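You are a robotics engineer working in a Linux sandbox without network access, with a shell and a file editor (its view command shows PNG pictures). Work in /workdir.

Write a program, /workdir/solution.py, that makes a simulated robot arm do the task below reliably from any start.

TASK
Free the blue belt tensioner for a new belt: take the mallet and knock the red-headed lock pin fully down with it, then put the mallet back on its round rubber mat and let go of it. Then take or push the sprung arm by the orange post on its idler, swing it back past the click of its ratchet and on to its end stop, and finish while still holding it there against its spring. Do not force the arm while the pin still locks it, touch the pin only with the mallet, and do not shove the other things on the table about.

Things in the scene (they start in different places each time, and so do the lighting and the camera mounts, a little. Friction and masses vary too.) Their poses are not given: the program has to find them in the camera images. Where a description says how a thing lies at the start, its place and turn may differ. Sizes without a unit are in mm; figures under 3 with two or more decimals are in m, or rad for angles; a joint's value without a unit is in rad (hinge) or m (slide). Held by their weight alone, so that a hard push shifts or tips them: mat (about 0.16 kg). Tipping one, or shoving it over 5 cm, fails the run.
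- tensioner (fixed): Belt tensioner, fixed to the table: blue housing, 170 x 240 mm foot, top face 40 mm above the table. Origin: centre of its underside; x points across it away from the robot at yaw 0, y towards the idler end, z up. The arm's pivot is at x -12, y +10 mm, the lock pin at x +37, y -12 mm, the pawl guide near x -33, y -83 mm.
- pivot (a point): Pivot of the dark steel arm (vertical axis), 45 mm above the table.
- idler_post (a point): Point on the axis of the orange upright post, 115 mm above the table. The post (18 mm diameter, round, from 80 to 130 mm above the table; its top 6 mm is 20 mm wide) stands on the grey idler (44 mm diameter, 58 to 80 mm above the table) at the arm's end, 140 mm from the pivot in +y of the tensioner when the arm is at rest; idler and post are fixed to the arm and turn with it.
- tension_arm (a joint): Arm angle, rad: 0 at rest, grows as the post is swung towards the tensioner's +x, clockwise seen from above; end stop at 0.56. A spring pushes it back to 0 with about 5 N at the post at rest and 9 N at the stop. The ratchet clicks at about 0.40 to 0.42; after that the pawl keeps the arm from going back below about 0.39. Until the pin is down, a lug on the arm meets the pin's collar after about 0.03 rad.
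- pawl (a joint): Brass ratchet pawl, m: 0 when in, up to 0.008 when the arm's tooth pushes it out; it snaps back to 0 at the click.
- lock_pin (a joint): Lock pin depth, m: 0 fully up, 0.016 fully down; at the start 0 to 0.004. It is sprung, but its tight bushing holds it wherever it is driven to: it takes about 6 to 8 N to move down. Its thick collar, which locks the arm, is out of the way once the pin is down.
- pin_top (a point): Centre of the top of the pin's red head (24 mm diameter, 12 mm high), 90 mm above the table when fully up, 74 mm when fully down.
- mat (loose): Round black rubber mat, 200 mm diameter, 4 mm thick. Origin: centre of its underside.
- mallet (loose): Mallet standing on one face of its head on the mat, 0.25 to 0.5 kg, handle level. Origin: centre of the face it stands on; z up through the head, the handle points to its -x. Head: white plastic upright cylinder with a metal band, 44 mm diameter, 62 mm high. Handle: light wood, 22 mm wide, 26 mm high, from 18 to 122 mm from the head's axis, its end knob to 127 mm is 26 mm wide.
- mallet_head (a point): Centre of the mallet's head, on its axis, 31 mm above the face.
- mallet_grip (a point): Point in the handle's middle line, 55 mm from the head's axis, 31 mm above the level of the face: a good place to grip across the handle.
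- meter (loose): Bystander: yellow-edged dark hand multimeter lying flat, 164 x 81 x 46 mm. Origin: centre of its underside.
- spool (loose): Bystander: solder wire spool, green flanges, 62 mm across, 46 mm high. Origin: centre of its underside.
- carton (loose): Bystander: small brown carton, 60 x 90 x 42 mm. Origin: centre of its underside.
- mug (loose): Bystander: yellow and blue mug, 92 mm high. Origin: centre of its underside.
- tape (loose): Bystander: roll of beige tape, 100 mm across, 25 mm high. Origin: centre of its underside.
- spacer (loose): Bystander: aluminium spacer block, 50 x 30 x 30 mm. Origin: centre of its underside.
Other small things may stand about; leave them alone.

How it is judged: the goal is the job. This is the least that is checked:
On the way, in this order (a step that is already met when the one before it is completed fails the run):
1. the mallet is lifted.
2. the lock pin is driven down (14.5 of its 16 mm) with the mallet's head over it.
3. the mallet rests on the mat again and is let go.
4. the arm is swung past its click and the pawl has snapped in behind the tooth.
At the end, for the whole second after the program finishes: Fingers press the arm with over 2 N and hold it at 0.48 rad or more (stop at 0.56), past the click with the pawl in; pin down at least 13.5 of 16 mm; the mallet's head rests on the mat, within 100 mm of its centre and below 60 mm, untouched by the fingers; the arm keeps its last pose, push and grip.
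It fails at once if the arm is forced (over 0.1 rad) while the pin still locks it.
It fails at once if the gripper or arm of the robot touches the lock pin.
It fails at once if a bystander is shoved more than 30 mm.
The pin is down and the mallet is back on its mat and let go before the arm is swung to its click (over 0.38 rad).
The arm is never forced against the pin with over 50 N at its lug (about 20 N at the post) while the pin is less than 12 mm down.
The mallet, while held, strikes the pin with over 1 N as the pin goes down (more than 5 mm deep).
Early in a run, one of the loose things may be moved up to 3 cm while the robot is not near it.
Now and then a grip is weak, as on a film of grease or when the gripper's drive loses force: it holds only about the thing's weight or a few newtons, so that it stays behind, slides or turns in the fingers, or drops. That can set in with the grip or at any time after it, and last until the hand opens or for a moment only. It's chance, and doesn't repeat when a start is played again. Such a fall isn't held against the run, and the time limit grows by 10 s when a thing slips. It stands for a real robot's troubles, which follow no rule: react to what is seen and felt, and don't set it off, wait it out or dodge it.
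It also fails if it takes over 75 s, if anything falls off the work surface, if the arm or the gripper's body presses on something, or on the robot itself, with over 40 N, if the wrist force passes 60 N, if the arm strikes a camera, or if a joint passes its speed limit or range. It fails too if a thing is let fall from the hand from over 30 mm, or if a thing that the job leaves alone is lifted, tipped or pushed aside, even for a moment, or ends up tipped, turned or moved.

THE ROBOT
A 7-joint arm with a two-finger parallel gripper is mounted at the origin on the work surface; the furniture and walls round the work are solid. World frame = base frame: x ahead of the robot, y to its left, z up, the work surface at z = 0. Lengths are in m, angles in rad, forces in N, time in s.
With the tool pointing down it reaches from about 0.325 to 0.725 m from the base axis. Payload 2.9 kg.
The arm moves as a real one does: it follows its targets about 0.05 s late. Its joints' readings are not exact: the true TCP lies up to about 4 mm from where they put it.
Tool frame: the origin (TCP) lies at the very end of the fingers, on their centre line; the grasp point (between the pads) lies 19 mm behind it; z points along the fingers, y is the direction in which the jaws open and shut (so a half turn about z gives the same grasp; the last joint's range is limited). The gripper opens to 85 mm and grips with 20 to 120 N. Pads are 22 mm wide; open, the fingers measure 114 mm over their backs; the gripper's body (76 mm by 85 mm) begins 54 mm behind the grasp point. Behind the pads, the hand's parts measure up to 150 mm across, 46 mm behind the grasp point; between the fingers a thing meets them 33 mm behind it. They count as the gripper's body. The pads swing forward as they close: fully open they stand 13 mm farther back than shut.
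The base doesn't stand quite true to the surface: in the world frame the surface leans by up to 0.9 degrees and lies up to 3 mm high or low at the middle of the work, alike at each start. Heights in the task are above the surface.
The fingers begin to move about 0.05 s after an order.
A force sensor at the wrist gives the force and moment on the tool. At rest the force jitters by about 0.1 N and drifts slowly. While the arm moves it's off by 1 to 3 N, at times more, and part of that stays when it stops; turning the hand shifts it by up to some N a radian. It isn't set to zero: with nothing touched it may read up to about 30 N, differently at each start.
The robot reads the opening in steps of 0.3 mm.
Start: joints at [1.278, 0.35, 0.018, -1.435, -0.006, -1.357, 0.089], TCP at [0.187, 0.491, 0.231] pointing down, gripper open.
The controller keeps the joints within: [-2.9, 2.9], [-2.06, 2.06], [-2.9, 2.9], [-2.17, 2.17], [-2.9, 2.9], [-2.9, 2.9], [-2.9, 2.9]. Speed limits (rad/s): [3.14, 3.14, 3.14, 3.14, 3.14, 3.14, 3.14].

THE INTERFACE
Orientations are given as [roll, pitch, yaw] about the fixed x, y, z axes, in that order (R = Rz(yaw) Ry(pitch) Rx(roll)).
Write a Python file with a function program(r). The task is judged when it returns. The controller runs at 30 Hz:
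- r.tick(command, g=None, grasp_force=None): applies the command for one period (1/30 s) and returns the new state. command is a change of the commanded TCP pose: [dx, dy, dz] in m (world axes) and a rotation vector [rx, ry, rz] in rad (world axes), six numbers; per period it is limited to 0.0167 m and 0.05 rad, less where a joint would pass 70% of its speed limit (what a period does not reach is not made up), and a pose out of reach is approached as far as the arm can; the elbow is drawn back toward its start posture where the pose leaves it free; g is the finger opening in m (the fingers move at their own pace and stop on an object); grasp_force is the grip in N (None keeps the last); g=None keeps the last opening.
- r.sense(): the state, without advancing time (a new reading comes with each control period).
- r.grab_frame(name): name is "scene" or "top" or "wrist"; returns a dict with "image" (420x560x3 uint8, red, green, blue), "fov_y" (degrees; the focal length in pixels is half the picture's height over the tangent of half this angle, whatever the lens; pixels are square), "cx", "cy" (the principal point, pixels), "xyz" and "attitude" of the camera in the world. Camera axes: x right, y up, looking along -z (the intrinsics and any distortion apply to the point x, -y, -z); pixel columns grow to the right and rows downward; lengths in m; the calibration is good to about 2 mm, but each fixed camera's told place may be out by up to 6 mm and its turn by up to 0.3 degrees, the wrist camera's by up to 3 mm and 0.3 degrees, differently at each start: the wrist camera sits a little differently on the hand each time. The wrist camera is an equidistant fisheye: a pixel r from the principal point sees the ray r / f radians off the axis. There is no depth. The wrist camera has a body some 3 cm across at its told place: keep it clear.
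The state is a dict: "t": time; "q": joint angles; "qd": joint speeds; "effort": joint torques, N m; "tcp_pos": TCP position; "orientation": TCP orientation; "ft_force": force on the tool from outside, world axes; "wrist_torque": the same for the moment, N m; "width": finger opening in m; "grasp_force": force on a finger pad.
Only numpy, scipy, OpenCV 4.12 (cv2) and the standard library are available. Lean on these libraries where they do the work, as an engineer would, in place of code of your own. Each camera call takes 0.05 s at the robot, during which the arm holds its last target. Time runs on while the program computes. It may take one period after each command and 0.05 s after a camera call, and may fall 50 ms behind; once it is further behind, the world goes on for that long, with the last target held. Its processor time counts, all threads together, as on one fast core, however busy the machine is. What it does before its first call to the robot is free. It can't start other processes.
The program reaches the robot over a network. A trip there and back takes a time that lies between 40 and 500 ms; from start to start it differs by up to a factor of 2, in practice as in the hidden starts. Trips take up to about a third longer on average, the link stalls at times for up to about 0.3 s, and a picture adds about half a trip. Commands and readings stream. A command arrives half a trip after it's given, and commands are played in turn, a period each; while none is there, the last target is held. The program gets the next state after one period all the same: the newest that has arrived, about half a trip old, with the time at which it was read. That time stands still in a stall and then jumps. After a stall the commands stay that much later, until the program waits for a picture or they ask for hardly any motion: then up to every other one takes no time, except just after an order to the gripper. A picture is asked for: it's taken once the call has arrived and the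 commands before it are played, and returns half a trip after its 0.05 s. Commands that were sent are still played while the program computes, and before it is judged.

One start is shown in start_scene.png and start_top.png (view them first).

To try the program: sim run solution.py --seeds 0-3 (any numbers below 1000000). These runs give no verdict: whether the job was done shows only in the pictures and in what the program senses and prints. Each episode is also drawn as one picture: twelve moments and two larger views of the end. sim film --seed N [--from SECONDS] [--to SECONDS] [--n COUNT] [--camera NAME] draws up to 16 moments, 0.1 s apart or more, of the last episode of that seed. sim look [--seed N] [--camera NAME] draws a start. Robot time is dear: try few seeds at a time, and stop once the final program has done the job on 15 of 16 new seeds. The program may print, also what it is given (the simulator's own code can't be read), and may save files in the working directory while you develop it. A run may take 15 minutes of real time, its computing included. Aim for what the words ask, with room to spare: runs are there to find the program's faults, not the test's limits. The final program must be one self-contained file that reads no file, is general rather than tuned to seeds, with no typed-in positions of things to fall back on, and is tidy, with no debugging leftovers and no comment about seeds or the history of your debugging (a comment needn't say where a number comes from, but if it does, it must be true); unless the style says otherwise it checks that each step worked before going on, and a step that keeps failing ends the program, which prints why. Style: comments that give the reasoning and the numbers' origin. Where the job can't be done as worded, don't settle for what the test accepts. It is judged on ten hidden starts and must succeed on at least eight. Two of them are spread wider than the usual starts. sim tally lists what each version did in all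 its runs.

View /workdir/start_scene.png

View /workdir/start_top.png

```bash
cd /workdir; ls -la; sim --help; sim run --help; sim look --help; sim film --help; nproc; python3 -V
```

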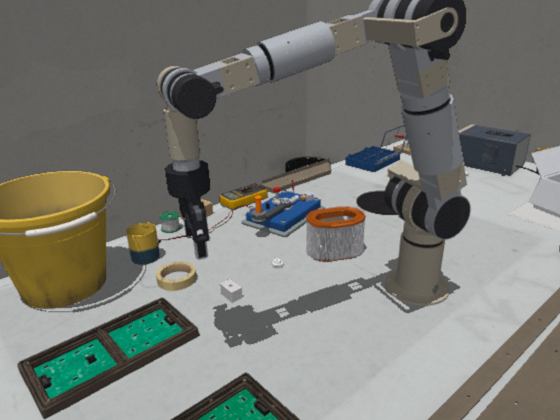

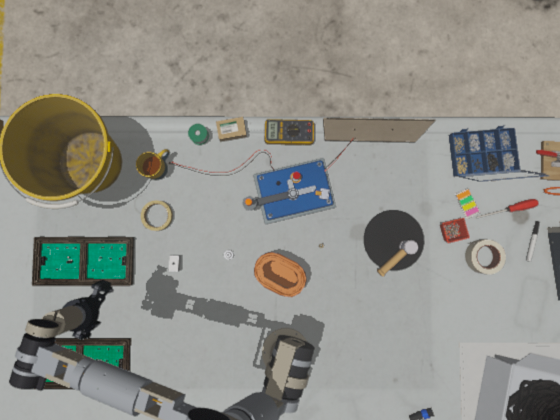

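```text
total 624
drwxr-xr-x  3 agent agent   4096 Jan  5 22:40 .
drwxr-xr-x 23 root  root    4096 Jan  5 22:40 ..
drwxr-xr-x  2 agent agent   4096 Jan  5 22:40 pics
-rw-r--r--  1 agent agent 341427 Jan  1  1970 start_scene.png
-rw-r--r--  1 agent agent 279697 Jan  1  1970 start_top.png
usage: sim [-h] {run,look,film,tally} ...

positional arguments:
  {run,look,film,tally}

options:
  -h, --help            show this help message and exit
usage: sim run [-h] [--seeds SEEDS] [--film] program

positional arguments:
  program

options:
  -h, --help     show this help message and exit
  --seeds SEEDS
  --film
usage: sim look [-h] [--seed SEED] [--camera CAMERA]

options:
  -h, --help       show this help message and exit
  --seed SEED
  --camera CAMERA
usage: sim film [-h] [--seed SEED] [--from START] [--to STOP] [--n N]
                [--camera CAMERA]

options:
  -h, --help       show this help message and exit
  --seed SEED
  --from START
  --to STOP
  --n N
  --camera CAMERA
4
Python 3.13.15
```

```bash
cd /workdir; for s in 0 1 2 3 4 5 6 7; do sim look --seed $s --camera top; done; sim look --seed 0 --camera wrist; sim look --seed 0; ls pics; sim tally
```

```text
picture: /workdir/pics/look_1.png
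picture: /workdir/pics/look_2.png
picture: /workdir/pics/look_3.png
picture: /workdir/pics/look_4.png
picture: /workdir/pics/look_5.png
picture: /workdir/pics/look_6.png
picture: /workdir/pics/look_7.png
picture: /workdir/pics/look_8.png
picture: /workdir/pics/look_9.png
picture: /workdir/pics/look_10.png
look_1.png
look_10.png
look_2.png
look_3.png
look_4.png
look_5.png
look_6.png
look_7.png
look_8.png
look_9.png
no runs yet
```

```bash
cd /workdir; python3 -c "
import cv2,numpy as np
ims=[cv2.imread(f'pics/look_{i}.png') for i in range(1,11)]
print([i.shape for i in ims])
ims=[cv2.resize(i,(560,420)) for i in ims[:9]]
cv2.imwrite('m.png',np.vstack([np.hstack(ims[i:i+3]) for i in (0,3,6)]))"
```

View /workdir/m.png

```text
[(420, 560, 3), (420, 560, 3), (420, 560, 3), (420, 560, 3), (420, 560, 3), (420, 560, 3), (420, 560, 3), (420, 560, 3), (420, 560, 3), (420, 560, 3)]
```

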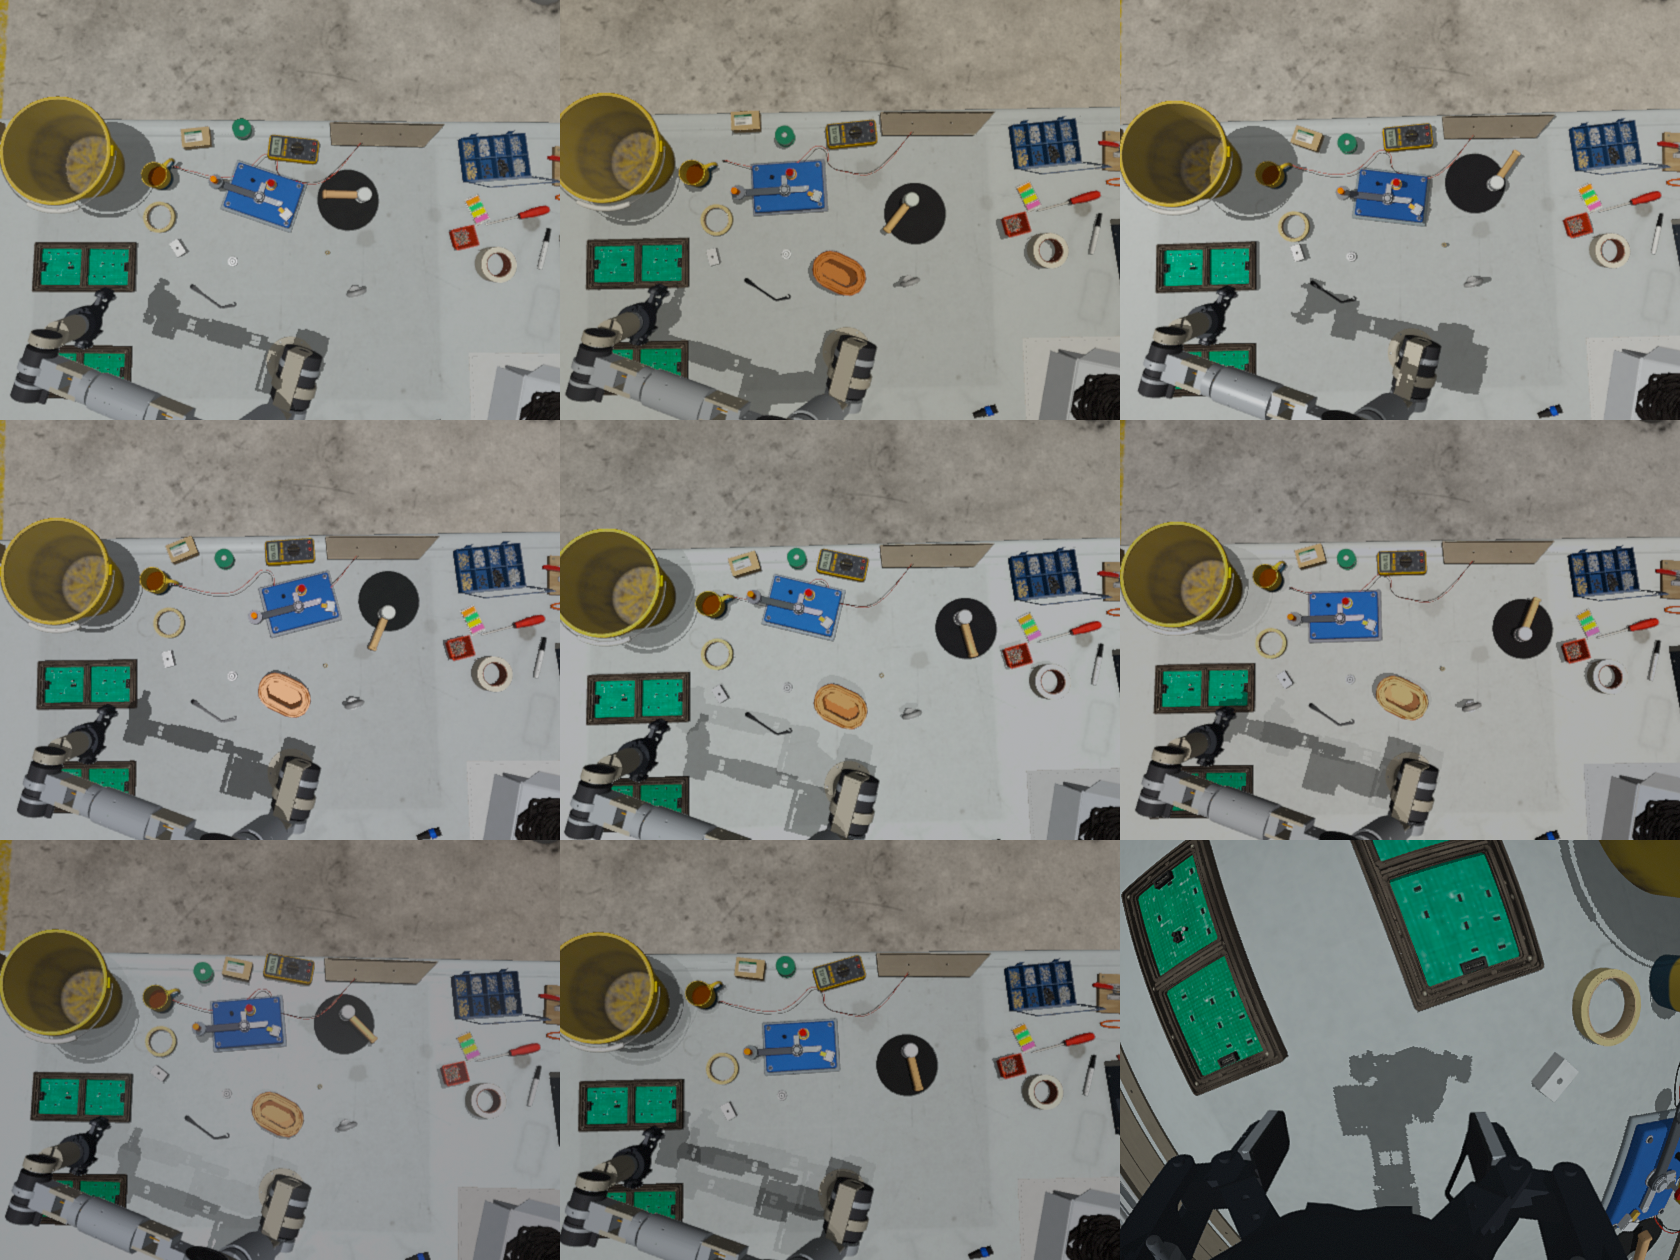

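```bash
cd /workdir; mkdir -p d; cat > probe.py <<'E'
import numpy as np, pickle, cv2
from scipy.spatial.transform import Rotation as Ro
def program(r):
    out=[];log=[]
    s=r.sense(); print(s)
    for n in ('top','scene','wrist'):
        f=r.grab_frame(n); print(n,{k:v for k,v in f.items() if k!='image'}, r.sense()['t']); out.append((n,f,r.sense()))
    p=np.array(s['tcp_pos']); R=Ro.from_euler('xyz',s['orientation'])
    def go(t,yaw,T):
        nonlocal p,R
        R1=Ro.from_euler('xyz',[np.pi,0,yaw]); rv=(R1*R.inv()).as_rotvec(); d=np.array(t)-p
        n=int(T*30); u=np.linspace(0,1,n+1); w=10*u**3-15*u**4+6*u**5
        for a in np.diff(w):
            s=r.tick(list(d*a)+list(rv*a)); p=p+d*a; log.append((p.copy(),s))
        R=R1
        for i in range(15): s=r.tick([0]*6); log.append((p.copy(),s))
        f=r.grab_frame('wrist'); s=r.sense(); out.append(('wrist',f,s))
        print(s['t'],np.round(s['tcp_pos'],4),np.round(s['orientation'],3),np.round(s['q'],2),np.round(s['ft_force'],2),np.round(s['wrist_torque'],3))
    y0=s['orientation'][2]
    go([0.47,0.0,0.28],y0-1.2,2)
    go([0.5,0.03,0.2],y0-1.2,1)
    go([0.55,0.10,0.2],y0-1.2,1)
    go([0.52,-0.2,0.22],y0-1.2,1.5)
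    go([0.55,-0.2,0.14],y0-1.2-1.2,1.5)
    pickle.dump((out,log),open('d/probe.pkl','wb'))
E
sim run probe.py --seeds 0
```

```text
seed 0: ran (12.42 s)
  peaks (forces smoothed over 0.04 s; joint_speed as a share of its limit): {'wrist_N': 1.4, 'joint_speed': 0.46}
  printed:
    {'t': 0.0, 'q': array([ 1.28206792,  0.34978798,  0.02237442, -1.43475384, -0.00647432,
           -1.35677975,  0.09095402]), 'qd': array([-0.00673535, -0.00175912, -0.00498153,  0.00078567, -0.00183743,
            0.00382268,  0.00052687]), 'effort': array([-2.84859486e-01, -3.50161701e+01, -1.26070955e+00,  1.72584937e+01,
           -2.05916203e+00,  1.71187019e-02,  1.04103646e-02]), 'tcp_pos': array([0.18290997, 0.49252782, 0.23102893]), 'orientation': array([-3.14022567e+00, -2.34690486e-04,  1.21353142e+00]), 'ft_force': array([  8.3154263 ,  16.19280069, -27.1363715 ]), 'wrist_torque': array([ 0.39920434, -0.50279016, -0.1801984 ]), 'grasp_force': 0.0, 'width': 0.085255}
    top {'fov_y': 51.392699160390514, 'cx': 277.2338400050403, 'cy': 203.16450332314645, 'xyz': array([0.3807738 , 0.05374984, 1.40624776]), 'attitude': array([ 0.08297289, -0.00675428, -1.56807737])} 0.1333
    scene {'fov_y': 48.78169305879055, 'cx': 279.80725391439574, 'cy': 202.7976112815603, 'xyz': array([-0.49415508,  0.86132416,  0.64119115]), 'attitude': array([ 1.16243654,  0.01409247, -2.30644841])} 0.3667
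    wrist {'fov_y': 65.70646984690485, 'cx': 284.8729588030225, 'cy': 210.48055378519345, 'xyz': array([0.22283389, 0.55973044, 0.37393147]), 'attitude': array([-0.30707789,  0.00079768, -0.35884897])} 0.55
    3.2417 [0.4701 0.0061 0.2797] [ 3.14  -0.     0.007] [ 0.37  0.27 -0.33 -1.44  0.09 -1.44  0.03] [ 12.97  11.55 -27.27] [ 0.133 -0.38  -0.088]
    4.925 [0.4994 0.0358 0.1986] [3.14e+00 2.00e-03 7.00e-03] [ 0.3   0.36 -0.18 -1.53  0.06 -1.26  0.1 ] [ 12.86  11.49 -27.33] [ 0.138 -0.379 -0.09 ]
    6.6333 [0.5509 0.1061 0.1988] [ 3.14  -0.     0.007] [ 0.3   0.47 -0.05 -1.36  0.02 -1.32  0.25] [ 12.87  11.84 -27.05] [ 0.126 -0.375 -0.097]
    8.85 [ 0.5202 -0.194   0.2191] [3.141e+00 1.000e-03 8.000e-03] [-0.23  0.44 -0.07 -1.34  0.03 -1.36 -0.31] [ 12.93  11.66 -27.43] [ 0.143 -0.375 -0.109]
    11.0833 [ 0.5495 -0.1943  0.138 ] [ 3.138e+00  1.000e-03 -1.194e+00] [-0.17  0.58 -0.15 -1.35  0.08 -1.22  0.87] [ 10.28   5.35 -27.56] [ 0.149 -0.1    0.05 ]
seed 0 drawn, picture: /workdir/pics/film_1_0.png
1 run
```

```bash
cd /workdir; cat > v.py <<'E'
import pickle,cv2,numpy as np
from scipy.spatial.transform import Rotation as Ro
np.set_printoptions(precision=4,suppress=True,linewidth=160)
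out,log=pickle.load(open('d/probe.pkl','rb'))
ims=[f['image'][...,::-1] for n,f,s in out[2:]]
cv2.imwrite('m.png',np.vstack([np.hstack(ims[:3]),np.hstack(ims[3:])]))
for n,f,s in out[2:]:
    R=Ro.from_euler('xyz',s['orientation'])
    print(R.inv().apply(f['xyz']-s['tcp_pos']),(R.inv()*Ro.from_euler('xyz',f['attitude'])).as_euler('xyz'))
for p,s in log[:170:3]: print(s['t'],p,s['tcp_pos']-p,s['ft_force'])
E
python3 v.py
```

View /workdir/m.png

```text
[ 0.0769  0.0137 -0.1428] [2.834  0.0006 1.5724]
[ 0.0774  0.0134 -0.1428] [2.8344 0.0007 1.5721]
[ 0.077   0.0136 -0.1422] [2.8331 0.0008 1.5724]
[ 0.0768  0.0136 -0.1428] [2.8341 0.0006 1.5722]
[ 0.0768  0.0136 -0.1429] [2.8342 0.0003 1.5723]
[ 0.0769  0.0135 -0.142 ] [2.8334 0.0015 1.5725]
0.575 [0.1829 0.4925 0.231 ] [0.     0.0001 0.0001] [  8.3259  16.1221 -27.4192]
0.675 [0.1837 0.4912 0.2312] [-0.0007  0.0014 -0.    ] [  8.2588  16.1151 -26.9876]
0.7667 [0.1867 0.486  0.2317] [-0.0037  0.0065 -0.0002] [  8.0351  16.0285 -27.2752]
0.8833 [0.1931 0.475  0.2328] [-0.007   0.0159  0.0011] [  7.7403  17.1058 -27.0362]
0.9667 [0.2034 0.4573 0.2345] [-0.012   0.0262 -0.0002] [  7.477   16.4231 -27.649 ]
1.075 [0.2179 0.4325 0.237 ] [-0.0169  0.0347 -0.002 ] [  7.9842  17.4172 -27.1607]
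1.175 [0.2363 0.401  0.2401] [-0.0225  0.0446 -0.0031] [  8.7536  16.1347 -27.3287]
1.275 [0.258  0.3637 0.2438] [-0.0277  0.0539 -0.0039] [  8.5204  16.5382 -27.1726]
1.3583 [0.2824 0.3218 0.248 ] [-0.0354  0.0675 -0.005 ] [  9.2507  17.8904 -28.0827]
1.475 [0.3086 0.277  0.2525] [-0.0343  0.067  -0.0046] [  9.9839  16.0885 -27.0462]
1.5833 [0.3354 0.2309 0.257 ] [-0.0332  0.0667 -0.0043] [ 10.8821  15.8965 -26.7564]
1.675 [0.3619 0.1854 0.2616] [-0.0366  0.0724 -0.0048] [ 11.0546  14.2088 -27.1369]
1.775 [0.387  0.1424 0.2658] [-0.0382  0.0708 -0.0067] [ 11.3629  15.2542 -28.4727]
1.875 [0.4097 0.1034 0.2697] [-0.038   0.0654 -0.0055] [ 12.4998  13.4293 -27.0691]
1.975 [0.4293 0.0698 0.2731] [-0.0337  0.0574 -0.0044] [ 12.591   12.1904 -27.0828]
2.0833 [0.4451 0.0427 0.2758] [-0.0262  0.0425 -0.0032] [ 12.7343  12.3731 -27.0871]
2.1833 [0.4568 0.0226 0.2778] [-0.0205  0.0307 -0.002 ] [ 12.3512  11.3259 -27.142 ]
2.275 [0.4645 0.0095 0.2791] [-0.0156  0.0231 -0.0014] [ 13.6196  11.9479 -26.8268]
2.3833 [0.4685 0.0025 0.2798] [-0.009   0.0105  0.    ] [ 12.9426  10.7068 -27.6159]
2.475 [0.4699 0.0002 0.28  ] [-0.0054  0.003   0.0009] [ 12.9874  11.0555 -27.4653]
2.5583 [0.47 0.   0.28] [-0.0029  0.0006  0.0011] [ 13.2026  11.0072 -26.7951]
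2.6833 [0.47 0.   0.28] [-0.0014  0.0036  0.0002] [ 12.7933  11.3545 -27.3193]
2.775 [0.47 0.   0.28] [-0.0006  0.0055 -0.0005] [ 13.0174  11.4736 -27.5517]
2.875 [0.47 0.   0.28] [ 0.0003  0.0065 -0.0011] [ 12.9562  11.3775 -27.3376]
2.9833 [0.47 0.   0.28] [ 0.0011  0.0069 -0.001 ] [ 13.0707  11.6235 -27.1318]
3.2833 [0.47 0.   0.28] [-0.0001  0.006  -0.0003] [ 12.8895  11.4997 -27.1639]
3.3667 [0.4706 0.0006 0.2785] [-0.0008  0.0054  0.0011] [ 12.9933  11.2038 -27.0518]
3.475 [0.4726 0.0026 0.2731] [-0.0034  0.0035  0.0058] [ 12.8629  11.5479 -26.7376]
3.5833 [0.4763 0.0063 0.2632] [-0.0059  0.0012  0.012 ] [ 12.8294  11.2651 -26.8878]
3.675 [0.4813 0.0113 0.2499] [-0.0083 -0.0014  0.0194] [ 12.3925  11.5908 -27.3889]
3.775 [0.4869 0.0169 0.235 ] [-0.0092 -0.0028  0.0229] [ 12.9844  10.9525 -26.5698]
3.875 [0.4922 0.0222 0.2209] [-0.0091 -0.0027  0.0219] [ 13.375   11.7373 -27.0227]
3.975 [0.4963 0.0263 0.2097] [-0.0078 -0.0016  0.0183] [ 13.1961  11.6551 -28.0273]
4.05 [0.4989 0.0289 0.2028] [-0.0067 -0.0009  0.0162] [ 13.2201  11.5514 -27.0785]
4.175 [0.4999 0.0299 0.2002] [-0.003   0.0031  0.0058] [ 13.0575  11.422  -27.5142]
4.275 [0.5  0.03 0.2 ] [-0.0013  0.0055  0.0008] [ 13.3449  11.577  -27.2984]
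4.3833 [0.5  0.03 0.2 ] [-0.0007  0.0069 -0.0006] [ 12.7192  11.4762 -27.2602]
4.4833 [0.5  0.03 0.2 ] [-0.0007  0.0068 -0.0015] [ 12.8736  11.6993 -27.2207]
4.5667 [0.5  0.03 0.2 ] [-0.0008  0.0064 -0.0022] [ 13.0822  11.4751 -27.1936]
4.6583 [0.5  0.03 0.2 ] [-0.0008  0.0061 -0.0029] [ 13.0099  11.4052 -27.1884]
4.9583 [0.5  0.03 0.2 ] [-0.0006  0.0058 -0.0012] [ 12.8545  11.6749 -27.3232]
5.075 [0.501  0.0313 0.2   ] [-0.0015  0.0044 -0.0008] [ 12.9763  11.4025 -27.433 ]
5.1667 [0.5043 0.0361 0.2   ] [-0.0046  0.0001 -0.0008] [ 12.5537  10.7803 -27.1601]
5.275 [0.5105 0.0447 0.2   ] [-0.0102 -0.0066 -0.0009] [ 11.0183  10.2045 -27.8909]
5.3667 [0.5188 0.0564 0.2   ] [-0.013  -0.0119  0.0006] [ 12.6884  11.2907 -26.7534]
5.4583 [0.5281 0.0694 0.2   ] [-0.015  -0.0157  0.0007] [ 12.3051  10.8689 -27.0047]
5.5667 [0.5369 0.0817 0.2   ] [-0.0138 -0.0136  0.0002] [ 12.5442  11.0071 -26.8545]
5.65 [0.5439 0.0915 0.2   ] [-0.013  -0.0123 -0.    ] [ 12.5248  11.6473 -26.7385]
5.7667 [0.5482 0.0975 0.2   ] [-0.008  -0.0042 -0.0002] [ 13.4274  11.4145 -27.2317]
5.8667 [0.5499 0.0998 0.2   ] [-0.0042  0.0037 -0.0003] [ 13.3978  11.3227 -26.9254]
5.95 [0.55 0.1  0.2 ] [-0.0015  0.0096 -0.0005] [ 14.1776  13.3311 -27.4375]
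6.0583 [0.55 0.1  0.2 ] [-0.0007  0.009  -0.0004] [ 13.0039  11.8112 -27.1537]
6.175 [0.55 0.1  0.2 ] [-0.0005  0.0083 -0.0006] [ 12.8789  11.754  -27.0313]
6.25 [0.55 0.1  0.2 ] [-0.0002  0.0075 -0.0007] [ 12.8081  11.5713 -27.2623]
6.3583 [0.55 0.1  0.2 ] [ 0.0002  0.0067 -0.0009] [ 13.045   11.6413 -27.3961]
6.6583 [0.55 0.1  0.2 ] [ 0.0009  0.0061 -0.0011] [ 12.8758  11.8267 -27.0198]
6.75 [0.5498 0.0982 0.2001] [ 0.0006  0.0078 -0.0016] [ 13.0918  11.7951 -27.0498]
```

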